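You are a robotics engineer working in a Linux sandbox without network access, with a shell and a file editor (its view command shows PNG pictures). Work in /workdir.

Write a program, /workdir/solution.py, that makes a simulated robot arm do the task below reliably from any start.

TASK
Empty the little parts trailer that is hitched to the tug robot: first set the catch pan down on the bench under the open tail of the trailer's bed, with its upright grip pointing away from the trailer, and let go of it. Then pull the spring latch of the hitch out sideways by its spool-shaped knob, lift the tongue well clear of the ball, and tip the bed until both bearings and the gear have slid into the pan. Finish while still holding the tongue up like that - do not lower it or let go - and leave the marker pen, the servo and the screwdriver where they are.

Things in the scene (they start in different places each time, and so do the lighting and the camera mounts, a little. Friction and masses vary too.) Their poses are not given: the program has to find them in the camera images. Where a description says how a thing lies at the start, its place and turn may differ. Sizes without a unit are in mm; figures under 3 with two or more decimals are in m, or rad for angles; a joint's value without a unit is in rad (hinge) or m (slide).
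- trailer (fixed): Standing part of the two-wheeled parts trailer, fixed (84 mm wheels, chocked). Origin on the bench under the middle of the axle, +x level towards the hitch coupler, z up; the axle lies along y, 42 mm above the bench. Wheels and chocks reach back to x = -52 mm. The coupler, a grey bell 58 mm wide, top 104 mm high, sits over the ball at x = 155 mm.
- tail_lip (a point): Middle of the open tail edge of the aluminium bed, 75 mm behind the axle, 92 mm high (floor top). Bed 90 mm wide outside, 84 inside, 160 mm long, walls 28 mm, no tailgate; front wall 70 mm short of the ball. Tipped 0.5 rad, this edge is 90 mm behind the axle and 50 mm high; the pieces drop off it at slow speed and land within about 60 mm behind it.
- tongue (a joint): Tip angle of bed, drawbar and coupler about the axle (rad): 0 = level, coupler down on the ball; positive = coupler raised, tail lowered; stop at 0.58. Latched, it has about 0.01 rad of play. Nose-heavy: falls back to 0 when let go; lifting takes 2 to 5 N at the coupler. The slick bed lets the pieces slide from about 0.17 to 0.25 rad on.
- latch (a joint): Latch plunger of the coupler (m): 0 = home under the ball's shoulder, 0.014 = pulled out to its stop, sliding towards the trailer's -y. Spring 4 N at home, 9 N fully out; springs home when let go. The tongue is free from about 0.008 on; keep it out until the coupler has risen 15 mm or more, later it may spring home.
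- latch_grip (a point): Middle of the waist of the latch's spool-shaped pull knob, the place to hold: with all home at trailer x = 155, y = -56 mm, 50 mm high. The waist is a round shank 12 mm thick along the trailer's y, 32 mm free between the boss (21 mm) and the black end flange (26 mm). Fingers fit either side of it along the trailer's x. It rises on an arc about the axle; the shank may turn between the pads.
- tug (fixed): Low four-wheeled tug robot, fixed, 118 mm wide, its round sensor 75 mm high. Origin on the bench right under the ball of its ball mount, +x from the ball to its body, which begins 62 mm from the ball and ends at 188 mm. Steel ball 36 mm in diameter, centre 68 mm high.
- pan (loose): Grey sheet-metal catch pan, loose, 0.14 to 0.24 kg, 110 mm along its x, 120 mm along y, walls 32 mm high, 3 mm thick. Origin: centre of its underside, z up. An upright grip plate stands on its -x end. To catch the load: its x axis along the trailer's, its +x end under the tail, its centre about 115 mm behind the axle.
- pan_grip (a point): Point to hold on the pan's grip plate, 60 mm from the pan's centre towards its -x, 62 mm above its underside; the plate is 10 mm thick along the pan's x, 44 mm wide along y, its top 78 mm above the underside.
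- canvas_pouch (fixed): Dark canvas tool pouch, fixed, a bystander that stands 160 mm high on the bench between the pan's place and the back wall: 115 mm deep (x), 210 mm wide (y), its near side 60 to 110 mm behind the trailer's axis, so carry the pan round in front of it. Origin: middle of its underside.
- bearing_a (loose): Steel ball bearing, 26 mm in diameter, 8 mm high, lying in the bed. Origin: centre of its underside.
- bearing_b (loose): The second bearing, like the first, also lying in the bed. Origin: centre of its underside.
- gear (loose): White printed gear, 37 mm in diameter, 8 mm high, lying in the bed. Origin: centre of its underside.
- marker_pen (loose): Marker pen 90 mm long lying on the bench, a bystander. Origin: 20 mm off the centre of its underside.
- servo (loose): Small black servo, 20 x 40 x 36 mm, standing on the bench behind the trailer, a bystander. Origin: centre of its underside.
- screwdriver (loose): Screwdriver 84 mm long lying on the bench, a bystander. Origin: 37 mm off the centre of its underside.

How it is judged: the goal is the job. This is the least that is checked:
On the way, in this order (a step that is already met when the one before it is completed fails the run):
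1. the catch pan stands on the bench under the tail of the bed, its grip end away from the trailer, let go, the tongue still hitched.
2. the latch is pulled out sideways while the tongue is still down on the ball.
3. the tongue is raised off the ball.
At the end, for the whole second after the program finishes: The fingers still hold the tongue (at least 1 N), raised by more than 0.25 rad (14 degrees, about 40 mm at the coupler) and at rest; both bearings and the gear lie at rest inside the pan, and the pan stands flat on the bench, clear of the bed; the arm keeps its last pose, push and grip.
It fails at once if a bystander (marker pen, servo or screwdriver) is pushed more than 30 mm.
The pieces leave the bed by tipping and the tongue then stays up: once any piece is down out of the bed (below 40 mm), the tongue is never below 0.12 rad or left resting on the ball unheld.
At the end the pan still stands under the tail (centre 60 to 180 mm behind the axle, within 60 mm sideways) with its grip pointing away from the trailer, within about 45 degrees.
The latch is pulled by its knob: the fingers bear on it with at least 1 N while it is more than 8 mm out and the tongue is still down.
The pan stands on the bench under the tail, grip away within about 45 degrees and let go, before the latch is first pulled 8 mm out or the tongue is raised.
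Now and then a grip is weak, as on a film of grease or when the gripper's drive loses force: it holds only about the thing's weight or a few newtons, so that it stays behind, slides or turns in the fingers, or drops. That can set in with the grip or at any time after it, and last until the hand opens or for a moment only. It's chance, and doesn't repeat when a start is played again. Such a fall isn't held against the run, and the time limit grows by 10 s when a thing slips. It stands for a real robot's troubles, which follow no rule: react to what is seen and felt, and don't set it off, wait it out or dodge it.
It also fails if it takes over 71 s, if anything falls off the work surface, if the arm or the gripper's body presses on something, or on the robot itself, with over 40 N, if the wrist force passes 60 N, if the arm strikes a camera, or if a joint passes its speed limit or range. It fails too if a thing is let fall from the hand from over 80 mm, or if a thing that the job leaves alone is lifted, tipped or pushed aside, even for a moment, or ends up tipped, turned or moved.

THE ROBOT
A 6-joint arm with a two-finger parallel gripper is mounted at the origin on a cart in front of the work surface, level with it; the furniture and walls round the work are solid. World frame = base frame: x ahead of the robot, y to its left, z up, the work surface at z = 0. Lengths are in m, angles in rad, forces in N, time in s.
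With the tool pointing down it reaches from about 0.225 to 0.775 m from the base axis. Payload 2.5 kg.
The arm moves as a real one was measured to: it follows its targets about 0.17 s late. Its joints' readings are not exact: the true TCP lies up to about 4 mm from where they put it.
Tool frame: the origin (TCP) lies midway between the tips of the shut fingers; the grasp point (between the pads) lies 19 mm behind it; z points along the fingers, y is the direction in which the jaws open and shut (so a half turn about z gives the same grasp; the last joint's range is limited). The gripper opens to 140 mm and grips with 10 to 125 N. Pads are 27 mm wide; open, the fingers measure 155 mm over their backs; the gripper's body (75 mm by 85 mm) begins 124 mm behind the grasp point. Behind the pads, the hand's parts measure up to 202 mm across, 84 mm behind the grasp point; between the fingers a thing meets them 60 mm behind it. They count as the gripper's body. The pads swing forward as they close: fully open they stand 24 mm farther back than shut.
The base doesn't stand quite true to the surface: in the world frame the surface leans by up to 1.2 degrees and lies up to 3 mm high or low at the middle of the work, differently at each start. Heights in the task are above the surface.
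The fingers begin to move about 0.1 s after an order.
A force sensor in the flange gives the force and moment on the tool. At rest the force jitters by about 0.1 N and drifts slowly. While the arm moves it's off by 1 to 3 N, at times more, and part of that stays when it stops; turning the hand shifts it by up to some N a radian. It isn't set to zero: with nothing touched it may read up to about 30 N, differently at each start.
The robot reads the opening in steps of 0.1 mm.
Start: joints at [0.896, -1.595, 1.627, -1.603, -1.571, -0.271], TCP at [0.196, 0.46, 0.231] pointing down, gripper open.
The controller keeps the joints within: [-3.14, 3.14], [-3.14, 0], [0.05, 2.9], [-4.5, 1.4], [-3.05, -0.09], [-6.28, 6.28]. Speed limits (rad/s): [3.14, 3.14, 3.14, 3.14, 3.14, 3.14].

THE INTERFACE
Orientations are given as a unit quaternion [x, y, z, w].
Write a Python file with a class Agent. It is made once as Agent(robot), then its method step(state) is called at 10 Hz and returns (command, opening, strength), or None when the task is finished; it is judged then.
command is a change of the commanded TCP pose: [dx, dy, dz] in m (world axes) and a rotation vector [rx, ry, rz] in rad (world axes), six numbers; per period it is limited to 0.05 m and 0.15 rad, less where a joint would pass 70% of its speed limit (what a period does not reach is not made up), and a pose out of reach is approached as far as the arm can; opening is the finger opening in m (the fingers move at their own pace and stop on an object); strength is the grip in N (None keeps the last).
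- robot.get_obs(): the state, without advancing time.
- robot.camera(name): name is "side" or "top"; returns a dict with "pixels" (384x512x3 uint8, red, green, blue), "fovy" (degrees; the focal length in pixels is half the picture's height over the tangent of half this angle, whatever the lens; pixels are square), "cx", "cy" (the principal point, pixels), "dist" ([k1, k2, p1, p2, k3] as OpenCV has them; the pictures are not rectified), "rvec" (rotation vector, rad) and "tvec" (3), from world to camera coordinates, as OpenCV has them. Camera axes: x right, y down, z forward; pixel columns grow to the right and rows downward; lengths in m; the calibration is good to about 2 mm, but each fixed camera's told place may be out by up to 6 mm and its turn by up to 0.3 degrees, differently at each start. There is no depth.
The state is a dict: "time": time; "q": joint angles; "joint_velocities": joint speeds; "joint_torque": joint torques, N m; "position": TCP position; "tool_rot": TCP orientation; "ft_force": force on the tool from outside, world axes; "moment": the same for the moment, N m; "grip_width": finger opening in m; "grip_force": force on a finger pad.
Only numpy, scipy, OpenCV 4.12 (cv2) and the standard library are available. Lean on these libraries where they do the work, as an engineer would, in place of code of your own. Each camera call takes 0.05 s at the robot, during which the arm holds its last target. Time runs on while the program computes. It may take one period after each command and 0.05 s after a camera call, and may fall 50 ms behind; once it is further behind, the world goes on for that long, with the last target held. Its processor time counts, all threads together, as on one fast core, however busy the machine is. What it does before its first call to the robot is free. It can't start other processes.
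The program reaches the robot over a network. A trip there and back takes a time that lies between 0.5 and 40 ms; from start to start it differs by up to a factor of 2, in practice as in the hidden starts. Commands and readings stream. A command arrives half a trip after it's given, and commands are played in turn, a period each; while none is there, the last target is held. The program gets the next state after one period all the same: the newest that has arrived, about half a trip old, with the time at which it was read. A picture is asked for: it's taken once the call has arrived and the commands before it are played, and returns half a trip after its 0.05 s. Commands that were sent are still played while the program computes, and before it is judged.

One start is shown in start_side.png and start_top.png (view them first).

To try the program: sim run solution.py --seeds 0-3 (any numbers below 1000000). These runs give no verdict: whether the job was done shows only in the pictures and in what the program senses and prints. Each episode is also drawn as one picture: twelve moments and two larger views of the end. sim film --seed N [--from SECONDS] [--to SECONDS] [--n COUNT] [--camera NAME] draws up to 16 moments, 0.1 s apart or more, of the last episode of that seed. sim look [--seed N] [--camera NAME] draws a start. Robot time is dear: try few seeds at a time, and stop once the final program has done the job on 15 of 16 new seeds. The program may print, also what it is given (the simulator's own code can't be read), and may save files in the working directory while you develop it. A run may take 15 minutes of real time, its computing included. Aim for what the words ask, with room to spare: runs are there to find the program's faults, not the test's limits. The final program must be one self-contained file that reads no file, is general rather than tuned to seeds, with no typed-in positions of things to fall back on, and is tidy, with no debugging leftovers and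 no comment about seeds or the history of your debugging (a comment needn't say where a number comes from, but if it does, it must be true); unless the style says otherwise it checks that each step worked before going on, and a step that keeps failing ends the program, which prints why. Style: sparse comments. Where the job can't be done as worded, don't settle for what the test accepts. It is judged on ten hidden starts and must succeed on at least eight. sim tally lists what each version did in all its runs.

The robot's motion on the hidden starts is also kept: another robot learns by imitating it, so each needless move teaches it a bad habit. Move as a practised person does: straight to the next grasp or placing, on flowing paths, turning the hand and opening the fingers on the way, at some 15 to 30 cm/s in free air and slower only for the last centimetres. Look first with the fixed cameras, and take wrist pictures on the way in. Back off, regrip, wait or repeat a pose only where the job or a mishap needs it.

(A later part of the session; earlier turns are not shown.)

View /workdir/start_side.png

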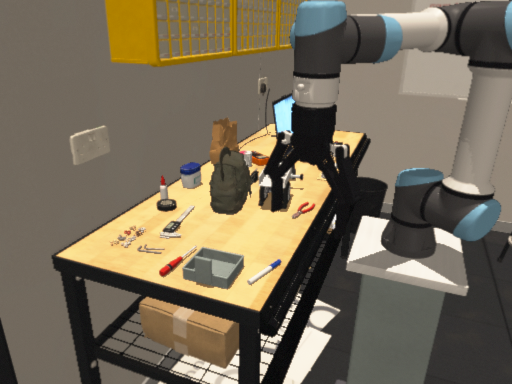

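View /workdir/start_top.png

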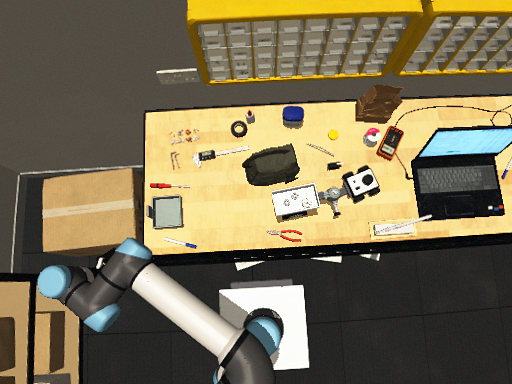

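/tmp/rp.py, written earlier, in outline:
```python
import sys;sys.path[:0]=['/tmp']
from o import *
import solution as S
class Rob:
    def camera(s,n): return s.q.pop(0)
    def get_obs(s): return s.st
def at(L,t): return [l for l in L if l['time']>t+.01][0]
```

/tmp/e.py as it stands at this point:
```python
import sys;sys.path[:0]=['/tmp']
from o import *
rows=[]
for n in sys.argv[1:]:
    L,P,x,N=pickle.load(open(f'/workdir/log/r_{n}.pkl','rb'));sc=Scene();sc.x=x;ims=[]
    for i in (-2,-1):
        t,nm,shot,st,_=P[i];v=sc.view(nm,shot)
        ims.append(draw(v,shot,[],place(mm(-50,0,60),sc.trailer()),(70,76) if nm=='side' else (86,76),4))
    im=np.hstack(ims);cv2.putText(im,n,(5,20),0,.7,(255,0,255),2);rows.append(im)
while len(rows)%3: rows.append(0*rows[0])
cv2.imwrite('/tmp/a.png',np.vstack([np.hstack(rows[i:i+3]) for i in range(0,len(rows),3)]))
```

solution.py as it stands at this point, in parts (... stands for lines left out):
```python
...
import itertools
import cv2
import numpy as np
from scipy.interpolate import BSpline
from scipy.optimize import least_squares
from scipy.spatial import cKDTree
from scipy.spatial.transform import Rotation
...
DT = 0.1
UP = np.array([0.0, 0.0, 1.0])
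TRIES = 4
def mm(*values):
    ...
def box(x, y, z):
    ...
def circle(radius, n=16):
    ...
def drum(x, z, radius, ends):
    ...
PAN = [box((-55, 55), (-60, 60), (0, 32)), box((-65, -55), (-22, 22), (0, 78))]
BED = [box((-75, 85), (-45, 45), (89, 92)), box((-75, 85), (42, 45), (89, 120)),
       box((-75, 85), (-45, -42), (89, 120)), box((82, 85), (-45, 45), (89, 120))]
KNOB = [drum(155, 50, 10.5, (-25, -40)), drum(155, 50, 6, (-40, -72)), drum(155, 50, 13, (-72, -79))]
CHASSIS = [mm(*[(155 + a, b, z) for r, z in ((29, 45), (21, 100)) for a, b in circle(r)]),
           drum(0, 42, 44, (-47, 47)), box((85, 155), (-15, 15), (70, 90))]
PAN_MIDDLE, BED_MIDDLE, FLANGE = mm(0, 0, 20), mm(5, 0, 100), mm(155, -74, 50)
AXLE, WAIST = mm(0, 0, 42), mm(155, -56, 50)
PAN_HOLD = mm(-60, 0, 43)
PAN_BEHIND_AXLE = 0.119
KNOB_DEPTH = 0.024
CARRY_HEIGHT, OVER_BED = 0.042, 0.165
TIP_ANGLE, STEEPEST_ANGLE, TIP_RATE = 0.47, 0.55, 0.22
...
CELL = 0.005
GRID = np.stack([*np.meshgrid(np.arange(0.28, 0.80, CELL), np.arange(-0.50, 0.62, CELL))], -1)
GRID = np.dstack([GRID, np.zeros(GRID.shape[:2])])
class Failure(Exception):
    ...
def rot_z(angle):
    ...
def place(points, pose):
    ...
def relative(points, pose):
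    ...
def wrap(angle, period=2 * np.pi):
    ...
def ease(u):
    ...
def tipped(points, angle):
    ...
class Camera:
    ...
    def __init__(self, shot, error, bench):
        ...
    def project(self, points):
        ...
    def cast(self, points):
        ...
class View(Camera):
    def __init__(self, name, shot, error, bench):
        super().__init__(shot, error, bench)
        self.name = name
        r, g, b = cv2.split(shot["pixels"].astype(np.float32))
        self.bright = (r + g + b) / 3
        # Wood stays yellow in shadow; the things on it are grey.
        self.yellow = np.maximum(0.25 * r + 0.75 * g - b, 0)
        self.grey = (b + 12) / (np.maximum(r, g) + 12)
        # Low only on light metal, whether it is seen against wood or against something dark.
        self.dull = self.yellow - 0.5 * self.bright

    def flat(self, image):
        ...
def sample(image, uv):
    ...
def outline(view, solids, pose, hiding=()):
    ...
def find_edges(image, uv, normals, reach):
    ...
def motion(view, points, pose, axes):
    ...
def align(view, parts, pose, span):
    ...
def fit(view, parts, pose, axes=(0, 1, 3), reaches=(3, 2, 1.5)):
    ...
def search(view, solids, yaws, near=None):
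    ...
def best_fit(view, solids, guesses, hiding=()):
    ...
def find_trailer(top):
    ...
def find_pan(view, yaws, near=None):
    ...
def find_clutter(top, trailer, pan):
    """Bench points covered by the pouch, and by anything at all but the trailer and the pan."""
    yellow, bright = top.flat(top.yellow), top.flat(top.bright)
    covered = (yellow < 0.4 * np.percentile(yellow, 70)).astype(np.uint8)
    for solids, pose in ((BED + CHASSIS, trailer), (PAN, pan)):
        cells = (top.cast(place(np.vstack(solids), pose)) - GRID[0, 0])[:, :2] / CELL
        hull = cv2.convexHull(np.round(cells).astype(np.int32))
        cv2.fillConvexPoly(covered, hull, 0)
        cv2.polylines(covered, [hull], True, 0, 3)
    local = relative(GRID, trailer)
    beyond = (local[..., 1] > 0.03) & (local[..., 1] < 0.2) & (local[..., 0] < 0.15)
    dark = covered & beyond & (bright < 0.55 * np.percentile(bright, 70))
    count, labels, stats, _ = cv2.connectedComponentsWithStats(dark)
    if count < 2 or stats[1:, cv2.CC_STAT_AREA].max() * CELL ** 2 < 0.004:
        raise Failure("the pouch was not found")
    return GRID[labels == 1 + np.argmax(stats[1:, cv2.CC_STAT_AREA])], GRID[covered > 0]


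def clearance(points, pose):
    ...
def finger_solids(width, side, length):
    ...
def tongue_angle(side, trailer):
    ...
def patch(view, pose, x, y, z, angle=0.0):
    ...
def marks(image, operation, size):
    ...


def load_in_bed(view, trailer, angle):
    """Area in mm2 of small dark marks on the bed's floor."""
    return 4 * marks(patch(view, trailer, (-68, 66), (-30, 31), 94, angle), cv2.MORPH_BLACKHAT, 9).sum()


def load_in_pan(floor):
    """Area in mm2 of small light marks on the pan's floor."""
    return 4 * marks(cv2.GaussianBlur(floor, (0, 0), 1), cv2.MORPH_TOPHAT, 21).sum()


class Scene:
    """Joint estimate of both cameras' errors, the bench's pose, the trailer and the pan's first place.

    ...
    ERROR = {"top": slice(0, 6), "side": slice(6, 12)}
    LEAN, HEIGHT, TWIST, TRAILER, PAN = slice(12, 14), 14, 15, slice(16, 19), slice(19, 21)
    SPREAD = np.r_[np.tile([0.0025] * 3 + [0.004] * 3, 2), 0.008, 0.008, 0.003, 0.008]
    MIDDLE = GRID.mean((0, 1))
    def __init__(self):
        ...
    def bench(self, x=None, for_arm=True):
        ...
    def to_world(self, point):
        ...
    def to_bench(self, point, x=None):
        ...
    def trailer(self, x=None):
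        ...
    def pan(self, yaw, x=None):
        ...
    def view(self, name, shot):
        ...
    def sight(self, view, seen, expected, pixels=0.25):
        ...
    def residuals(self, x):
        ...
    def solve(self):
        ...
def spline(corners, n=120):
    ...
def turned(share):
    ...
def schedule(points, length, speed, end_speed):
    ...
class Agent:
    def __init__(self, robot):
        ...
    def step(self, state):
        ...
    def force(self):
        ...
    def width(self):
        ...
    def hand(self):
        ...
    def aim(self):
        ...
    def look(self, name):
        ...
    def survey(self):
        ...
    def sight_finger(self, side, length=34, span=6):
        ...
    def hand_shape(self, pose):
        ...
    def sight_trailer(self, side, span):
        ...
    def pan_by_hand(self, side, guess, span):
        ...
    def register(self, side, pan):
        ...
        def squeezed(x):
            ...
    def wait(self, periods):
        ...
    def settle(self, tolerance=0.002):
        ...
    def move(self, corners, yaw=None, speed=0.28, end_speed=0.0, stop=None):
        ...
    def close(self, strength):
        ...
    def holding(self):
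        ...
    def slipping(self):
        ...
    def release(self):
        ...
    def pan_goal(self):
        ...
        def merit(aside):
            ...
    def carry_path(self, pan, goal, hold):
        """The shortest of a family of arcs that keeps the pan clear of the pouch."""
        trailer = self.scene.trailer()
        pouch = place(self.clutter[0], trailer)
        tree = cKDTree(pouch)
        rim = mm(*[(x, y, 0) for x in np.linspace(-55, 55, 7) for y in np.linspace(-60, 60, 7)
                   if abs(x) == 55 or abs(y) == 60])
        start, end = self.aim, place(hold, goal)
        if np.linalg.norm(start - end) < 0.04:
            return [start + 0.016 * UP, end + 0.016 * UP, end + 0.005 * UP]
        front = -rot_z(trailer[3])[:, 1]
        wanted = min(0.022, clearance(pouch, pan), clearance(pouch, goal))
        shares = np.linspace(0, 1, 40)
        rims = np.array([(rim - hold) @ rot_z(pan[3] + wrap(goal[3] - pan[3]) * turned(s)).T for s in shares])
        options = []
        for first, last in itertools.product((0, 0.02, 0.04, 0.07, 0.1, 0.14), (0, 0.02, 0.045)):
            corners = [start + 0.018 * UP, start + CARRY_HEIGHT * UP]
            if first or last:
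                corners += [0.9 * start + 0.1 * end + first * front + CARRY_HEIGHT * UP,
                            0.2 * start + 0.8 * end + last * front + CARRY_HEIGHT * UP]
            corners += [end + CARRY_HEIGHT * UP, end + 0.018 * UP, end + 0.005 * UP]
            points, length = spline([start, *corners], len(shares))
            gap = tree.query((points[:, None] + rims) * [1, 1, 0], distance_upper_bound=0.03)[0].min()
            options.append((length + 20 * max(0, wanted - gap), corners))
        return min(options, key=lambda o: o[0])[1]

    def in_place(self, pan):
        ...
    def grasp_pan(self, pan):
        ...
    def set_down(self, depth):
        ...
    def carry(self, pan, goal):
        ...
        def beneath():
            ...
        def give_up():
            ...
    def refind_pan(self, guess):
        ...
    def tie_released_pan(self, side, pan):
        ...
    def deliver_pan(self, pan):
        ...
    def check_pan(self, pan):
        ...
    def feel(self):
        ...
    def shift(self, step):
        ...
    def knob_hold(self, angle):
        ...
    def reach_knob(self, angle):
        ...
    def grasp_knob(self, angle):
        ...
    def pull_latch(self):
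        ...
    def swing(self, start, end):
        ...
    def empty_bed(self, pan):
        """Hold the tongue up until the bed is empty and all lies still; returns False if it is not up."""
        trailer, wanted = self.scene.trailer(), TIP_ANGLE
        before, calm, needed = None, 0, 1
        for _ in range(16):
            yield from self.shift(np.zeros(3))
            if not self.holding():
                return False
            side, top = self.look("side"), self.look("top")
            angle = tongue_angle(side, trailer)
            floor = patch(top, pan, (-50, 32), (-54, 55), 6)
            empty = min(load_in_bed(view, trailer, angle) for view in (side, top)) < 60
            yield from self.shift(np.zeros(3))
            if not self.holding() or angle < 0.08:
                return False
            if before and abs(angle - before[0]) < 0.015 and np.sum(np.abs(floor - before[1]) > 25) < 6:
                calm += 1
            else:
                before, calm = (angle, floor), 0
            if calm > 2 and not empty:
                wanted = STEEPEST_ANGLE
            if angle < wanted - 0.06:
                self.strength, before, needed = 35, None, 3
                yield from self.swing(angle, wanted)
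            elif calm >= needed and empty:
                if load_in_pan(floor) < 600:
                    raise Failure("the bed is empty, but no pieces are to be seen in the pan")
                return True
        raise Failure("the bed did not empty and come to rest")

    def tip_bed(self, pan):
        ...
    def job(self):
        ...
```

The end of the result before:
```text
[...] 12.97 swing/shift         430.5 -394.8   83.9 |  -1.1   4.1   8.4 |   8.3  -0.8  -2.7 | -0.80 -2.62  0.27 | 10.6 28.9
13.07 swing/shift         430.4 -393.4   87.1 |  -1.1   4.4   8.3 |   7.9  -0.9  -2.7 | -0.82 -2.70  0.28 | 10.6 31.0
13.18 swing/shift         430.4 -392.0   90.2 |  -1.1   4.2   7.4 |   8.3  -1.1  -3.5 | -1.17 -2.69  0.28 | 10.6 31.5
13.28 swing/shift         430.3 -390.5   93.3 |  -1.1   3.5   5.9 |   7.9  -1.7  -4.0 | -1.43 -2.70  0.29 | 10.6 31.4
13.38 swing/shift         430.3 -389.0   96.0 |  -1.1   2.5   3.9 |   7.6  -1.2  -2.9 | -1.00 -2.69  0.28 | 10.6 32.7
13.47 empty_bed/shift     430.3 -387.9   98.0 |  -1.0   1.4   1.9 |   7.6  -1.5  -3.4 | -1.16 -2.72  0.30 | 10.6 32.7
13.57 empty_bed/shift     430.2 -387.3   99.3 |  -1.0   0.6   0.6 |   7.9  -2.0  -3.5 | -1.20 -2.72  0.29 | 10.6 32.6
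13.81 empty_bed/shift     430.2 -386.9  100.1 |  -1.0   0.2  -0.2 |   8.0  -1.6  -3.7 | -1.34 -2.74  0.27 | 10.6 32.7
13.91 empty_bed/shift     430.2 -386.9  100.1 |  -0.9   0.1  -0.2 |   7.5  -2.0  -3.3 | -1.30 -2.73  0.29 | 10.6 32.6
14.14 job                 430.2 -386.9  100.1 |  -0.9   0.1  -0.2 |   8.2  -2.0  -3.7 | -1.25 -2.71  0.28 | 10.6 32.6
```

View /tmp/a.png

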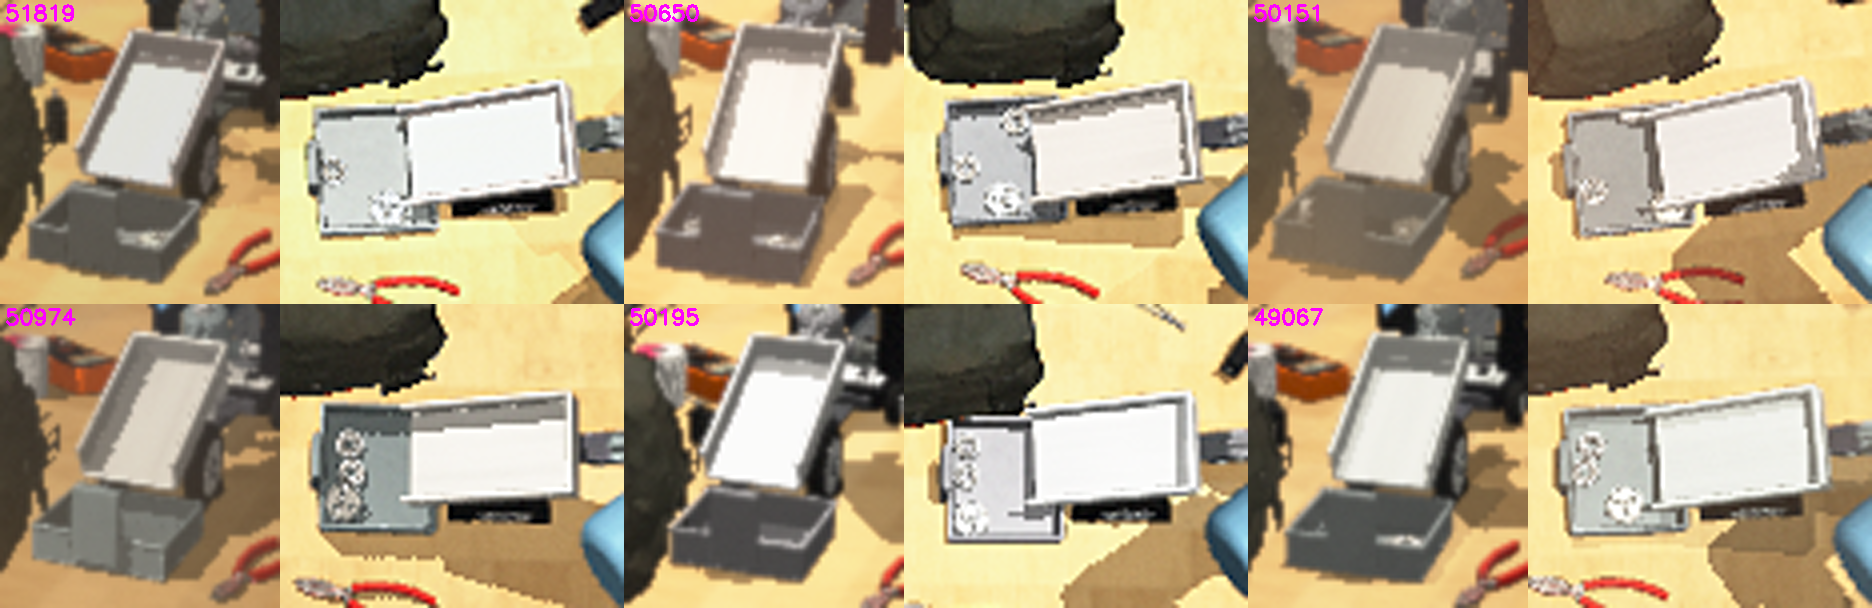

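```bash
cd /workdir; sim film --seed 4 --from 13.2 --to 14.4 --n 12 --camera top; sim film --seed 12 --from 4.5 --to 6.3 --n 12 --camera side
```

```text
picture: /workdir/pics/part_0_4.png
picture: /workdir/pics/part_1_12.png
```

View /workdir/pics/part_0_4.png

View /workdir/pics/part_1_12.png

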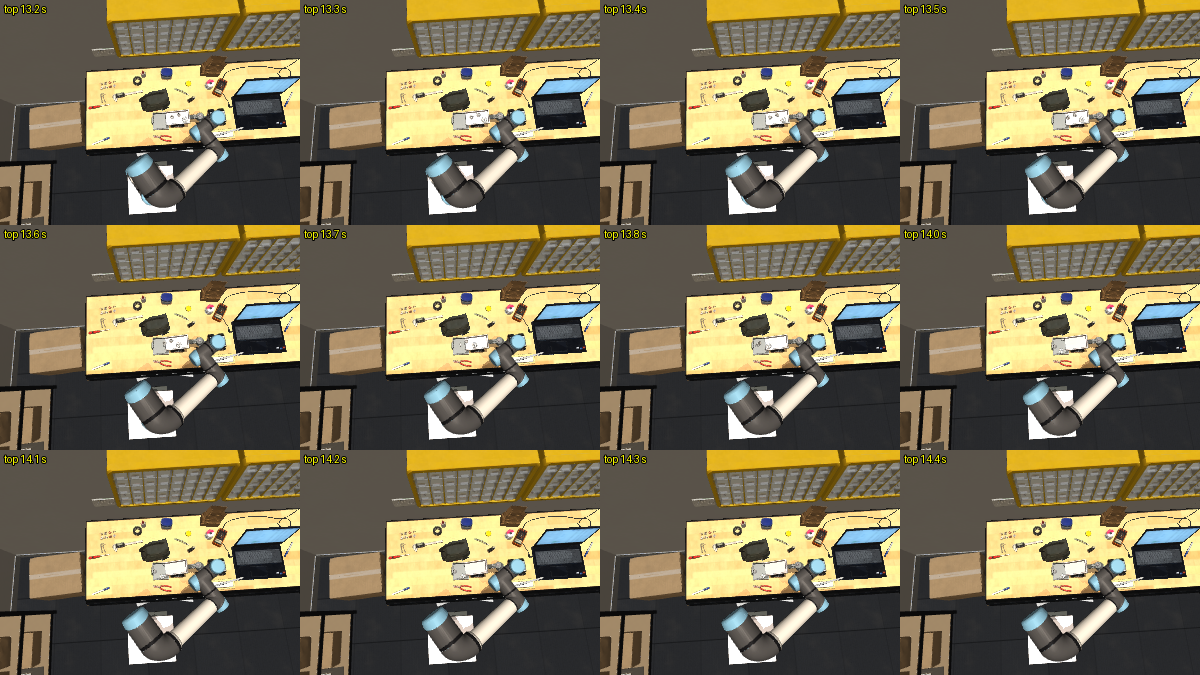

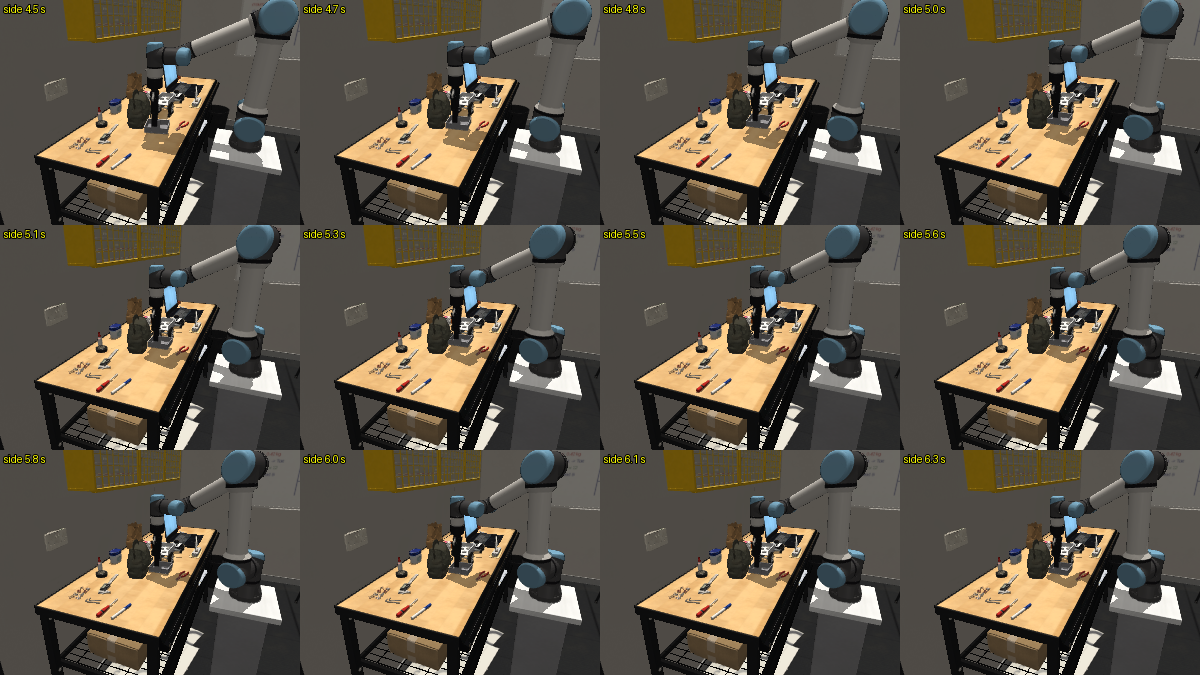

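```bash
cd /workdir; cat > /tmp/k.py <<'E'
import sys;sys.path[:0]=['/tmp']
from rp import *
ims=[]
for n in('51819','50151'):
    L,P,x,N=pickle.load(open(f'/workdir/log/r_{n}.pkl','rb'));sc=Scene();sc.x=x
    for i in (-2,-1):
        t,nm,shot,st,_=P[i];v=sc.view(nm,shot);ims.append(draw(v,shot,[],place(mm(-100,0,20),sc.trailer()),(50,50),10))
L,P,N,r,a,sc,pan,picked=replay('50195')
hold=relative(sc.to_bench(picked),pan);pouch=place(a.clutter[0],sc.trailer());ev=place(a.clutter[1],sc.trailer())
for l in L:
    if 4.3<l['time']<6.1:
        h=hand(sc,l);yaw=pan[3]+wrap(h[3]-pan[3],np.pi);p=np.r_[h[:3]-rot_z(yaw)@hold,yaw];print(round(l['time'],2),p[:3]*1e3,round(clearance(pouch,p)*1e3,1))
v=sc.view('top',P[0][2]);im=draw(v,P[0][2],[],np.array([.47,-.05,0]),(200,100),10)
c=v.project(np.array([.47,-.05,0])).round()-[100,50]
for pts,col,rr in((ev,(0,0,255),2),(pouch,(255,0,255),3)):
    for q in (v.project(pts)-c+.5)*10: cv2.circle(im,tuple(q.astype(int).tolist()),rr,col,-1)
cv2.imwrite('/tmp/a.png',np.vstack([np.hstack(ims),im]))
E
python3 /tmp/k.py
```

View /tmp/a.png

```text
4.38 [431.2  92.6  41.6] 59.0
4.48 [434.9  69.8  41.6] 42.8
4.58 [438.8  47.1  41.6] 34.5
4.68 [442.9  24.6  41.4] 31.0
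4.78 [447.4   2.2  41.1] 28.8
4.88 [452.3 -20.2  40.8] 26.2
4.98 [457.7 -42.6  40.2] 22.3
5.08 [463.4 -64.3  39.4] 17.2
5.18 [469.  -84.4  38.4] 12.0
5.28 [ 473.9 -101.6   37. ] 7.3
5.38 [ 477.9 -115.8   35.3] 8.0
5.48 [ 480.9 -126.2   32.5] 5.1
5.58 [ 482.5 -131.8   27. ] 3.7
5.68 [ 483.  -133.8   19.3] 3.2
5.78 [ 483.1 -134.4   12.5] 3.1
5.88 [ 483.1 -134.6    7.8] 3.0
5.98 [ 483.1 -134.6    5.2] 3.1
6.08 [ 483.2 -134.6    3.7] 3.0
```

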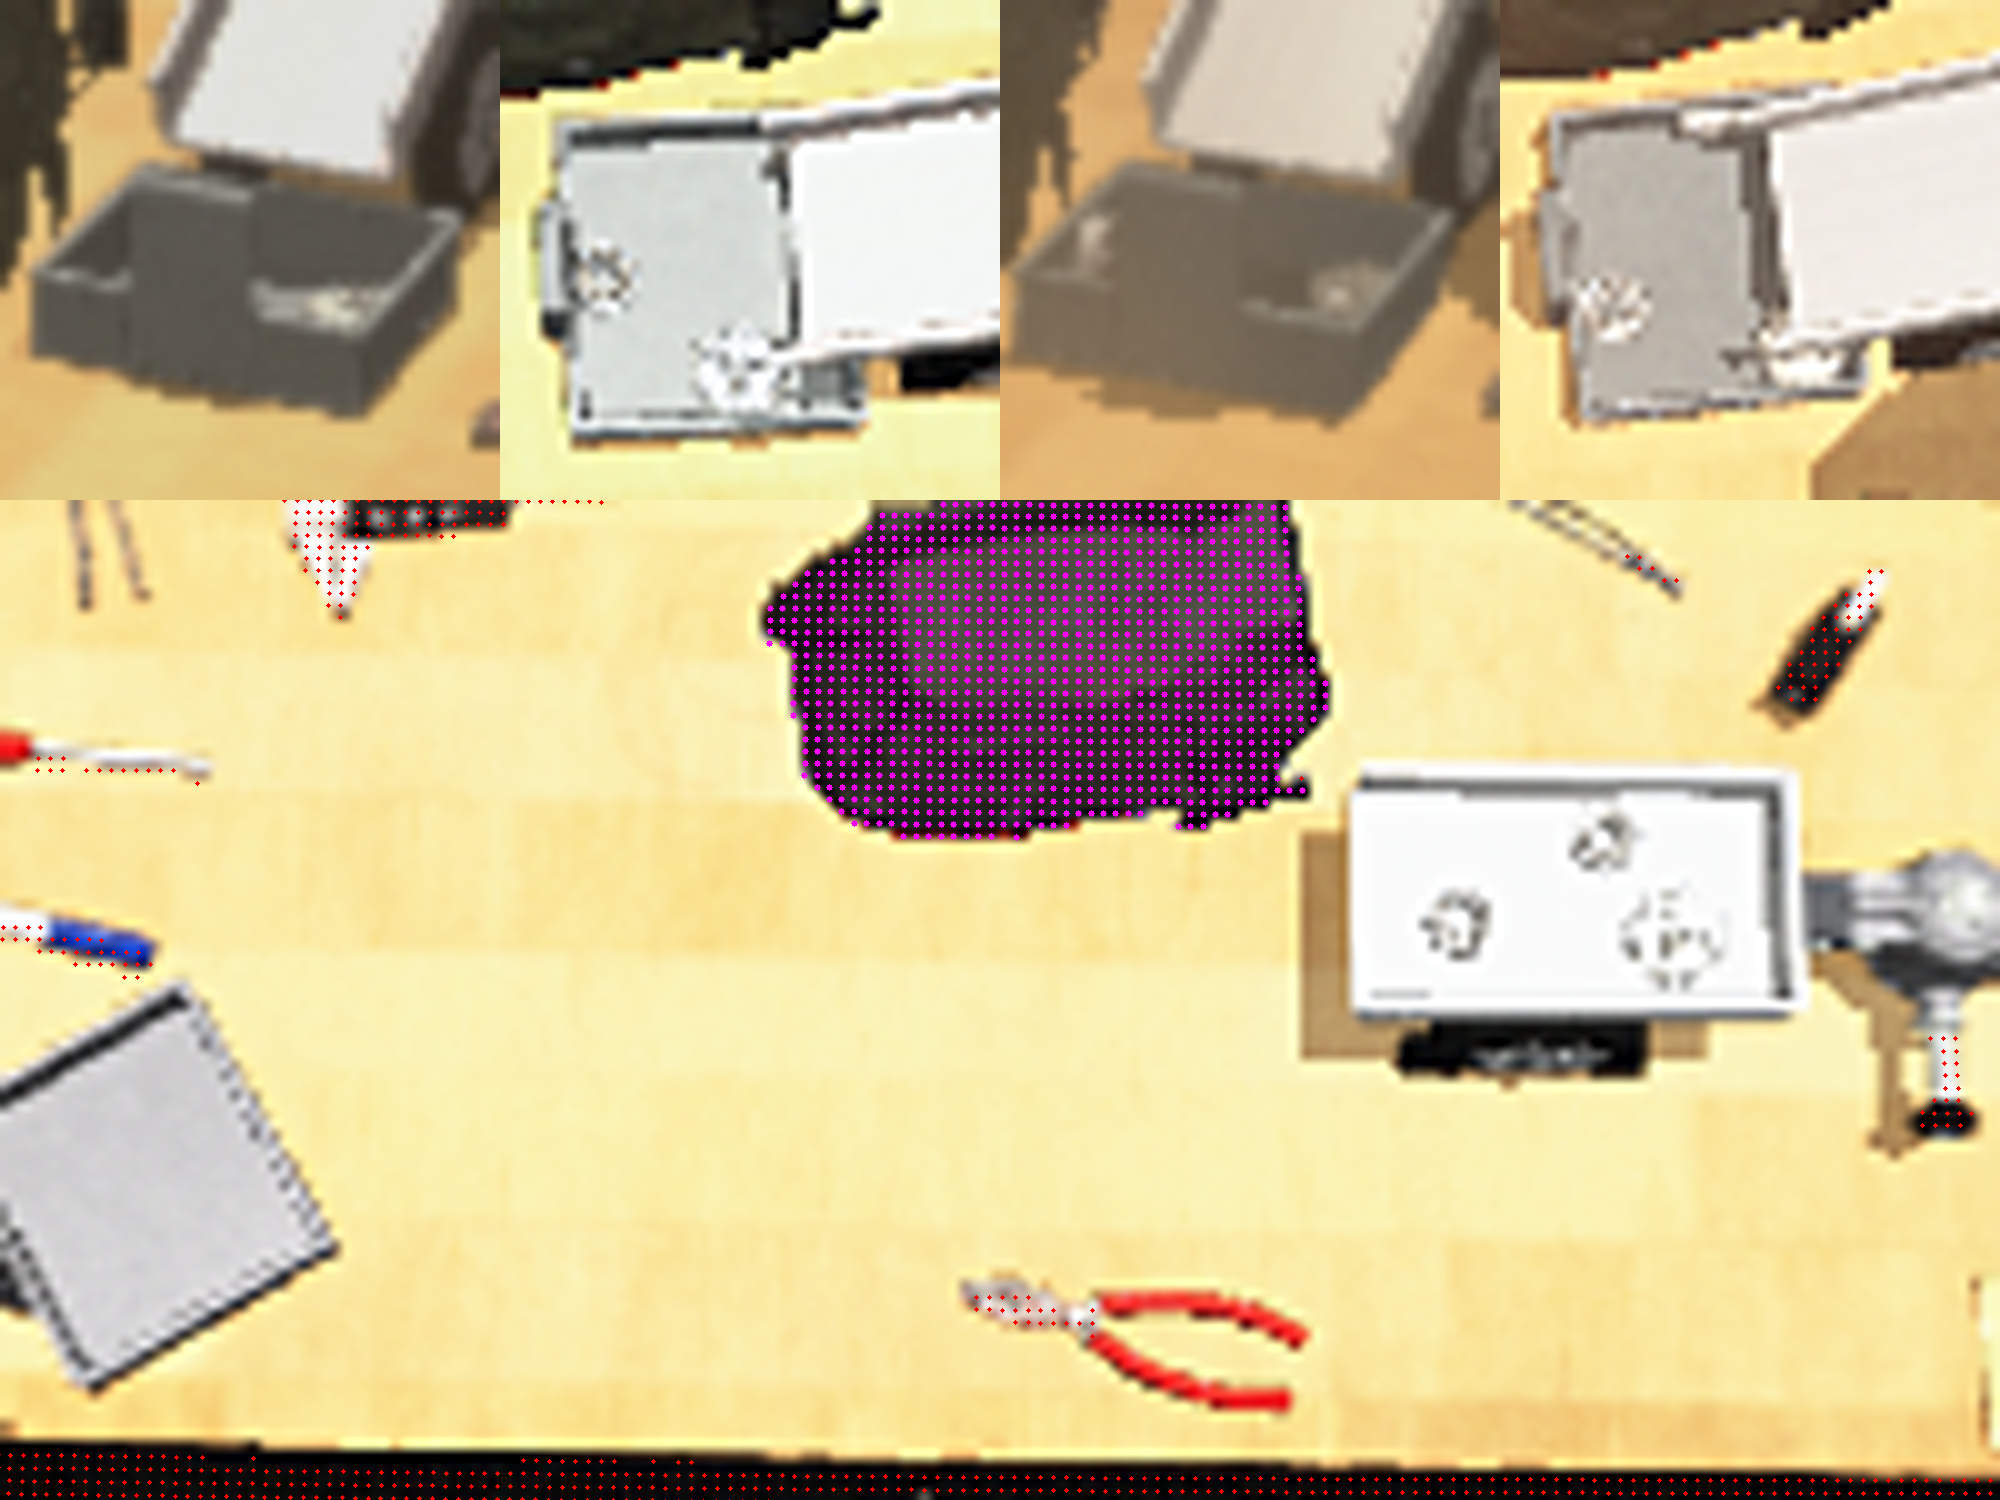

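```bash
cd /workdir; python3 - <<'E'
s=open('solution.py').read()
def rep(a,b,n=1):
    global s
    assert s.count(a)==n,(a,s.count(a))
    s=s.replace(a,b)
rep('''        self.grey = (b''','''        self.red = r / (g + 12)
        self.grey = (b''')
rep('covered = (yellow < 0.4 * np.percentile(yellow, 70)).astype','covered = ((yellow < 0.4 * np.percentile(yellow, 70)) | (top.flat(top.red) > 1.7)).astype')
rep('''        wanted = min(0.022, clearance(pouch, pan), clearance(pouch, goal))
''','''        at_ends = [(start, clearance(pouch, pan)), (end, clearance(pouch, goal))]
''')
rep('''            gap = tree.query((points[:, None] + rims) * [1, 1, 0], distance_upper_bound=0.03)[0].min()
            options.append((length + 20 * max(0, wanted - gap), corners))''','''            gap = tree.query((points[:, None] + rims) * [1, 1, 0], distance_upper_bound=0.03)[0].min(1)
            wanted = np.min([room + 0.25 * np.linalg.norm((points - p)[:, :2], axis=1) for p, room in at_ends], 0)
            options.append((length + 20 * max(0, np.max(np.minimum(wanted, 0.022) - gap)), corners))''')
rep('before, calm, needed = None, 0, 1','before, calm, needed = None, 0, 2')
rep('''            floor = patch(top, pan, (-50, 32), (-54, 55), 6)
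''','''            floors = np.array([patch(view, pan, (-52, 53), (-56, 57), 8) for view in (side, top)])
''')
rep('np.sum(np.abs(floor - before[1]) > 25) < 6','np.sum(np.abs(floors - before[1]) > 20) < 8')
rep('(angle, floor), 0','(angle, floors), 0')
rep('load_in_pan(floor) < 600','load_in_pan(top, pan) < 300')
rep('before, needed = 35, None, 3','before, needed = 35, None, 4')
rep('''def load_in_pan(floor):
    """Area in mm2 of small light marks on the pan's floor."""
    return 4 * marks(cv2.GaussianBlur(floor, (0, 0), 1), cv2.MORPH_TOPHAT, 21).sum()''','''def load_in_pan(top, pan):
    """Area in mm2 of small light marks on the part of the pan's floor that the tail does not hide."""
    floor = cv2.GaussianBlur(patch(top, pan, (-50, 22), (-52, 53), 8), (0, 0), 1)
    return 4 * marks(floor, cv2.MORPH_TOPHAT, 21).sum()''')
open('solution.py','w').write(s)
E
cat > inject.py <<'E'
_B2=Agent
class Agent(_B2):
    """Development only: opens the fingers briefly once in the carry and once in the swing."""
    cnt={}
    def step(s,st):
        out=super().step(st)
        if out is None: return None
        tag=s.L[-1]['tag']
        for key,at in(('carry/move',CARRY_AT),('swing/',SWING_AT)):
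            if key in tag: s.cnt[key]=s.cnt.get(key,0)+1
            if s.cnt.get(key,0)==at and key in tag: s.until=st['time']+.25; s.note('inject',round(st['time'],1))
        if st['time']<getattr(s,'until',0): out=(out[0],max(out[1],.018),out[2])
        return out
    def tip_bed(s,pan):
        yield from super().tip_bed(pan)
        s.note('done',round(s.state['time'],1))
        yield from s.swing(.47,.06); yield from s.wait(2); s.look('side'); s.look('top')
E
for v in "12 7" "4 16" "17 22"; do set -- $v; (cat solution.py devtail.py; echo "CARRY_AT=$1;SWING_AT=$2"; cat inject.py) > dev_$1.py; done
sim run dev_12.py --seeds 4,14 | grep -v drawn; sim run dev_4.py --seeds 10,15 | grep -v drawn;  sim run dev_17.py --seeds 12,16 | grep -v drawn
```

```text
seed 4: ran (28.2 s, 0.34 s of it while the program computed)
  peaks (forces smoothed over 0.04 s; joint_speed as a share of its limit): {'wrist_N': 19.43, 'joint_speed': 0.31}
  printed:
    log 51819 {'w': [9.5, 9.5, 9.5, 24.2, 11.2], 'aside': [-2, -2, -2], 'pan': [[-469.0, 52.0, -0.18], [-406.0, 37.0, -0.14], [-119.0, -4.0, 0.0], [-119.0, -3.0, -0.0]], 'inject': [9.4, 21.4], 'done': [24.5]} ang [0.45, 0.46, 0.46, 0.46] slow [(0.0, 0.18), (3.4, 0.11)]
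seed 14: ran (24.6 s, 0.2 s of it while the program computed)
  peaks (forces smoothed over 0.04 s; joint_speed as a share of its limit): {'wrist_N': 21.16, 'joint_speed': 0.31}
  printed:
    Stopped: the bed did not empty and come to rest
    log 51290 {'w': [9.5, 9.5, 11.2], 'aside': [0, 0], 'inject': [4.1, 15.6], 'pan': [[-488.0, 6.0, 0.07], [-120.0, 2.0, 0.0], [-118.0, 2.0, 0.0]]} ang [0.45, 0.45, 0.45, 0.45, 0.53, 0.55, 0.54, 0.54, 0.54, 0.54, 0.54, 0.54, 0.54, 0.54, 0.54, 0.54] slow [(0.0, 0.19)]
2 run
seed 10: ran (21.17 s, 0.35 s of it while the program computed)
  peaks (forces smoothed over 0.04 s; joint_speed as a share of its limit): {'wrist_N': 21.23, 'joint_speed': 0.19}
  printed:
    log 50151 {'w': [9.5, 9.5, 11.2], 'aside': [0, 0], 'inject': [3.4, 15.6], 'pan': [[-485.0, 20.0, 0.62], [-119.0, 1.0, 0.0], [-119.0, 0.0, 0.01]], 'done': [17.5]} ang [0.46, 0.46, 0.46] slow [(0.0, 0.2)]
seed 15: ran (26.7 s, 0.21 s of it while the program computed)
  peaks (forces smoothed over 0.04 s; joint_speed as a share of its limit): {'wrist_N': 20.45, 'joint_speed': 0.26}
  printed:
    log 49880 {'w': [9.5, 9.5, 9.5, 9.5, 11.2], 'aside': [0, 0, 0, 0], 'inject': [3.4, 21.1], 'pan': [[-222.0, -53.0, 0.64], [-168.0, -28.0, 0.22], [-167.0, -28.0, 0.22], [-119.0, -0.0, 0.01], [-120.0, -1.0, -0.0]], 'done': [23.0]} ang [0.45, 0.46, 0.46] slow [(0.0, 0.21)]
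2 run
seed 12: ran (21.88 s, 0.23 s of it while the program computed)
  peaks (forces smoothed over 0.04 s; joint_speed as a share of its limit): {'wrist_N': 20.47, 'joint_speed': 0.17}
  printed:
    log 50195 {'w': [9.5, 9.5, 11.2], 'aside': [-12, -12], 'inject': [4.5, 16.9], 'pan': [[-271.0, -64.0, 0.11], [-119.0, -12.0, 0.04], [-116.0, -12.0, 0.0]], 'done': [18.1]} ang [0.48, 0.48, 0.48] slow [(0.0, 0.22), (2.8, 0.11)]
seed 16: ran (18.15 s, 0.22 s of it while the program computed)
  peaks (forces smoothed over 0.04 s; joint_speed as a share of its limit): {'wrist_N': 21.57, 'joint_speed': 0.19}
  printed:
    log 49225 {'w': [9.5, 11.2], 'aside': [0], 'inject': [5.3, 12.8], 'pan': [[-118.0, -6.0, 0.02], [-117.0, -5.0, -0.0]], 'done': [14.4]} ang [0.45, 0.46, 0.46, 0.46] slow [(0.0, 0.2), (3.5, 0.1)]
2 run
```

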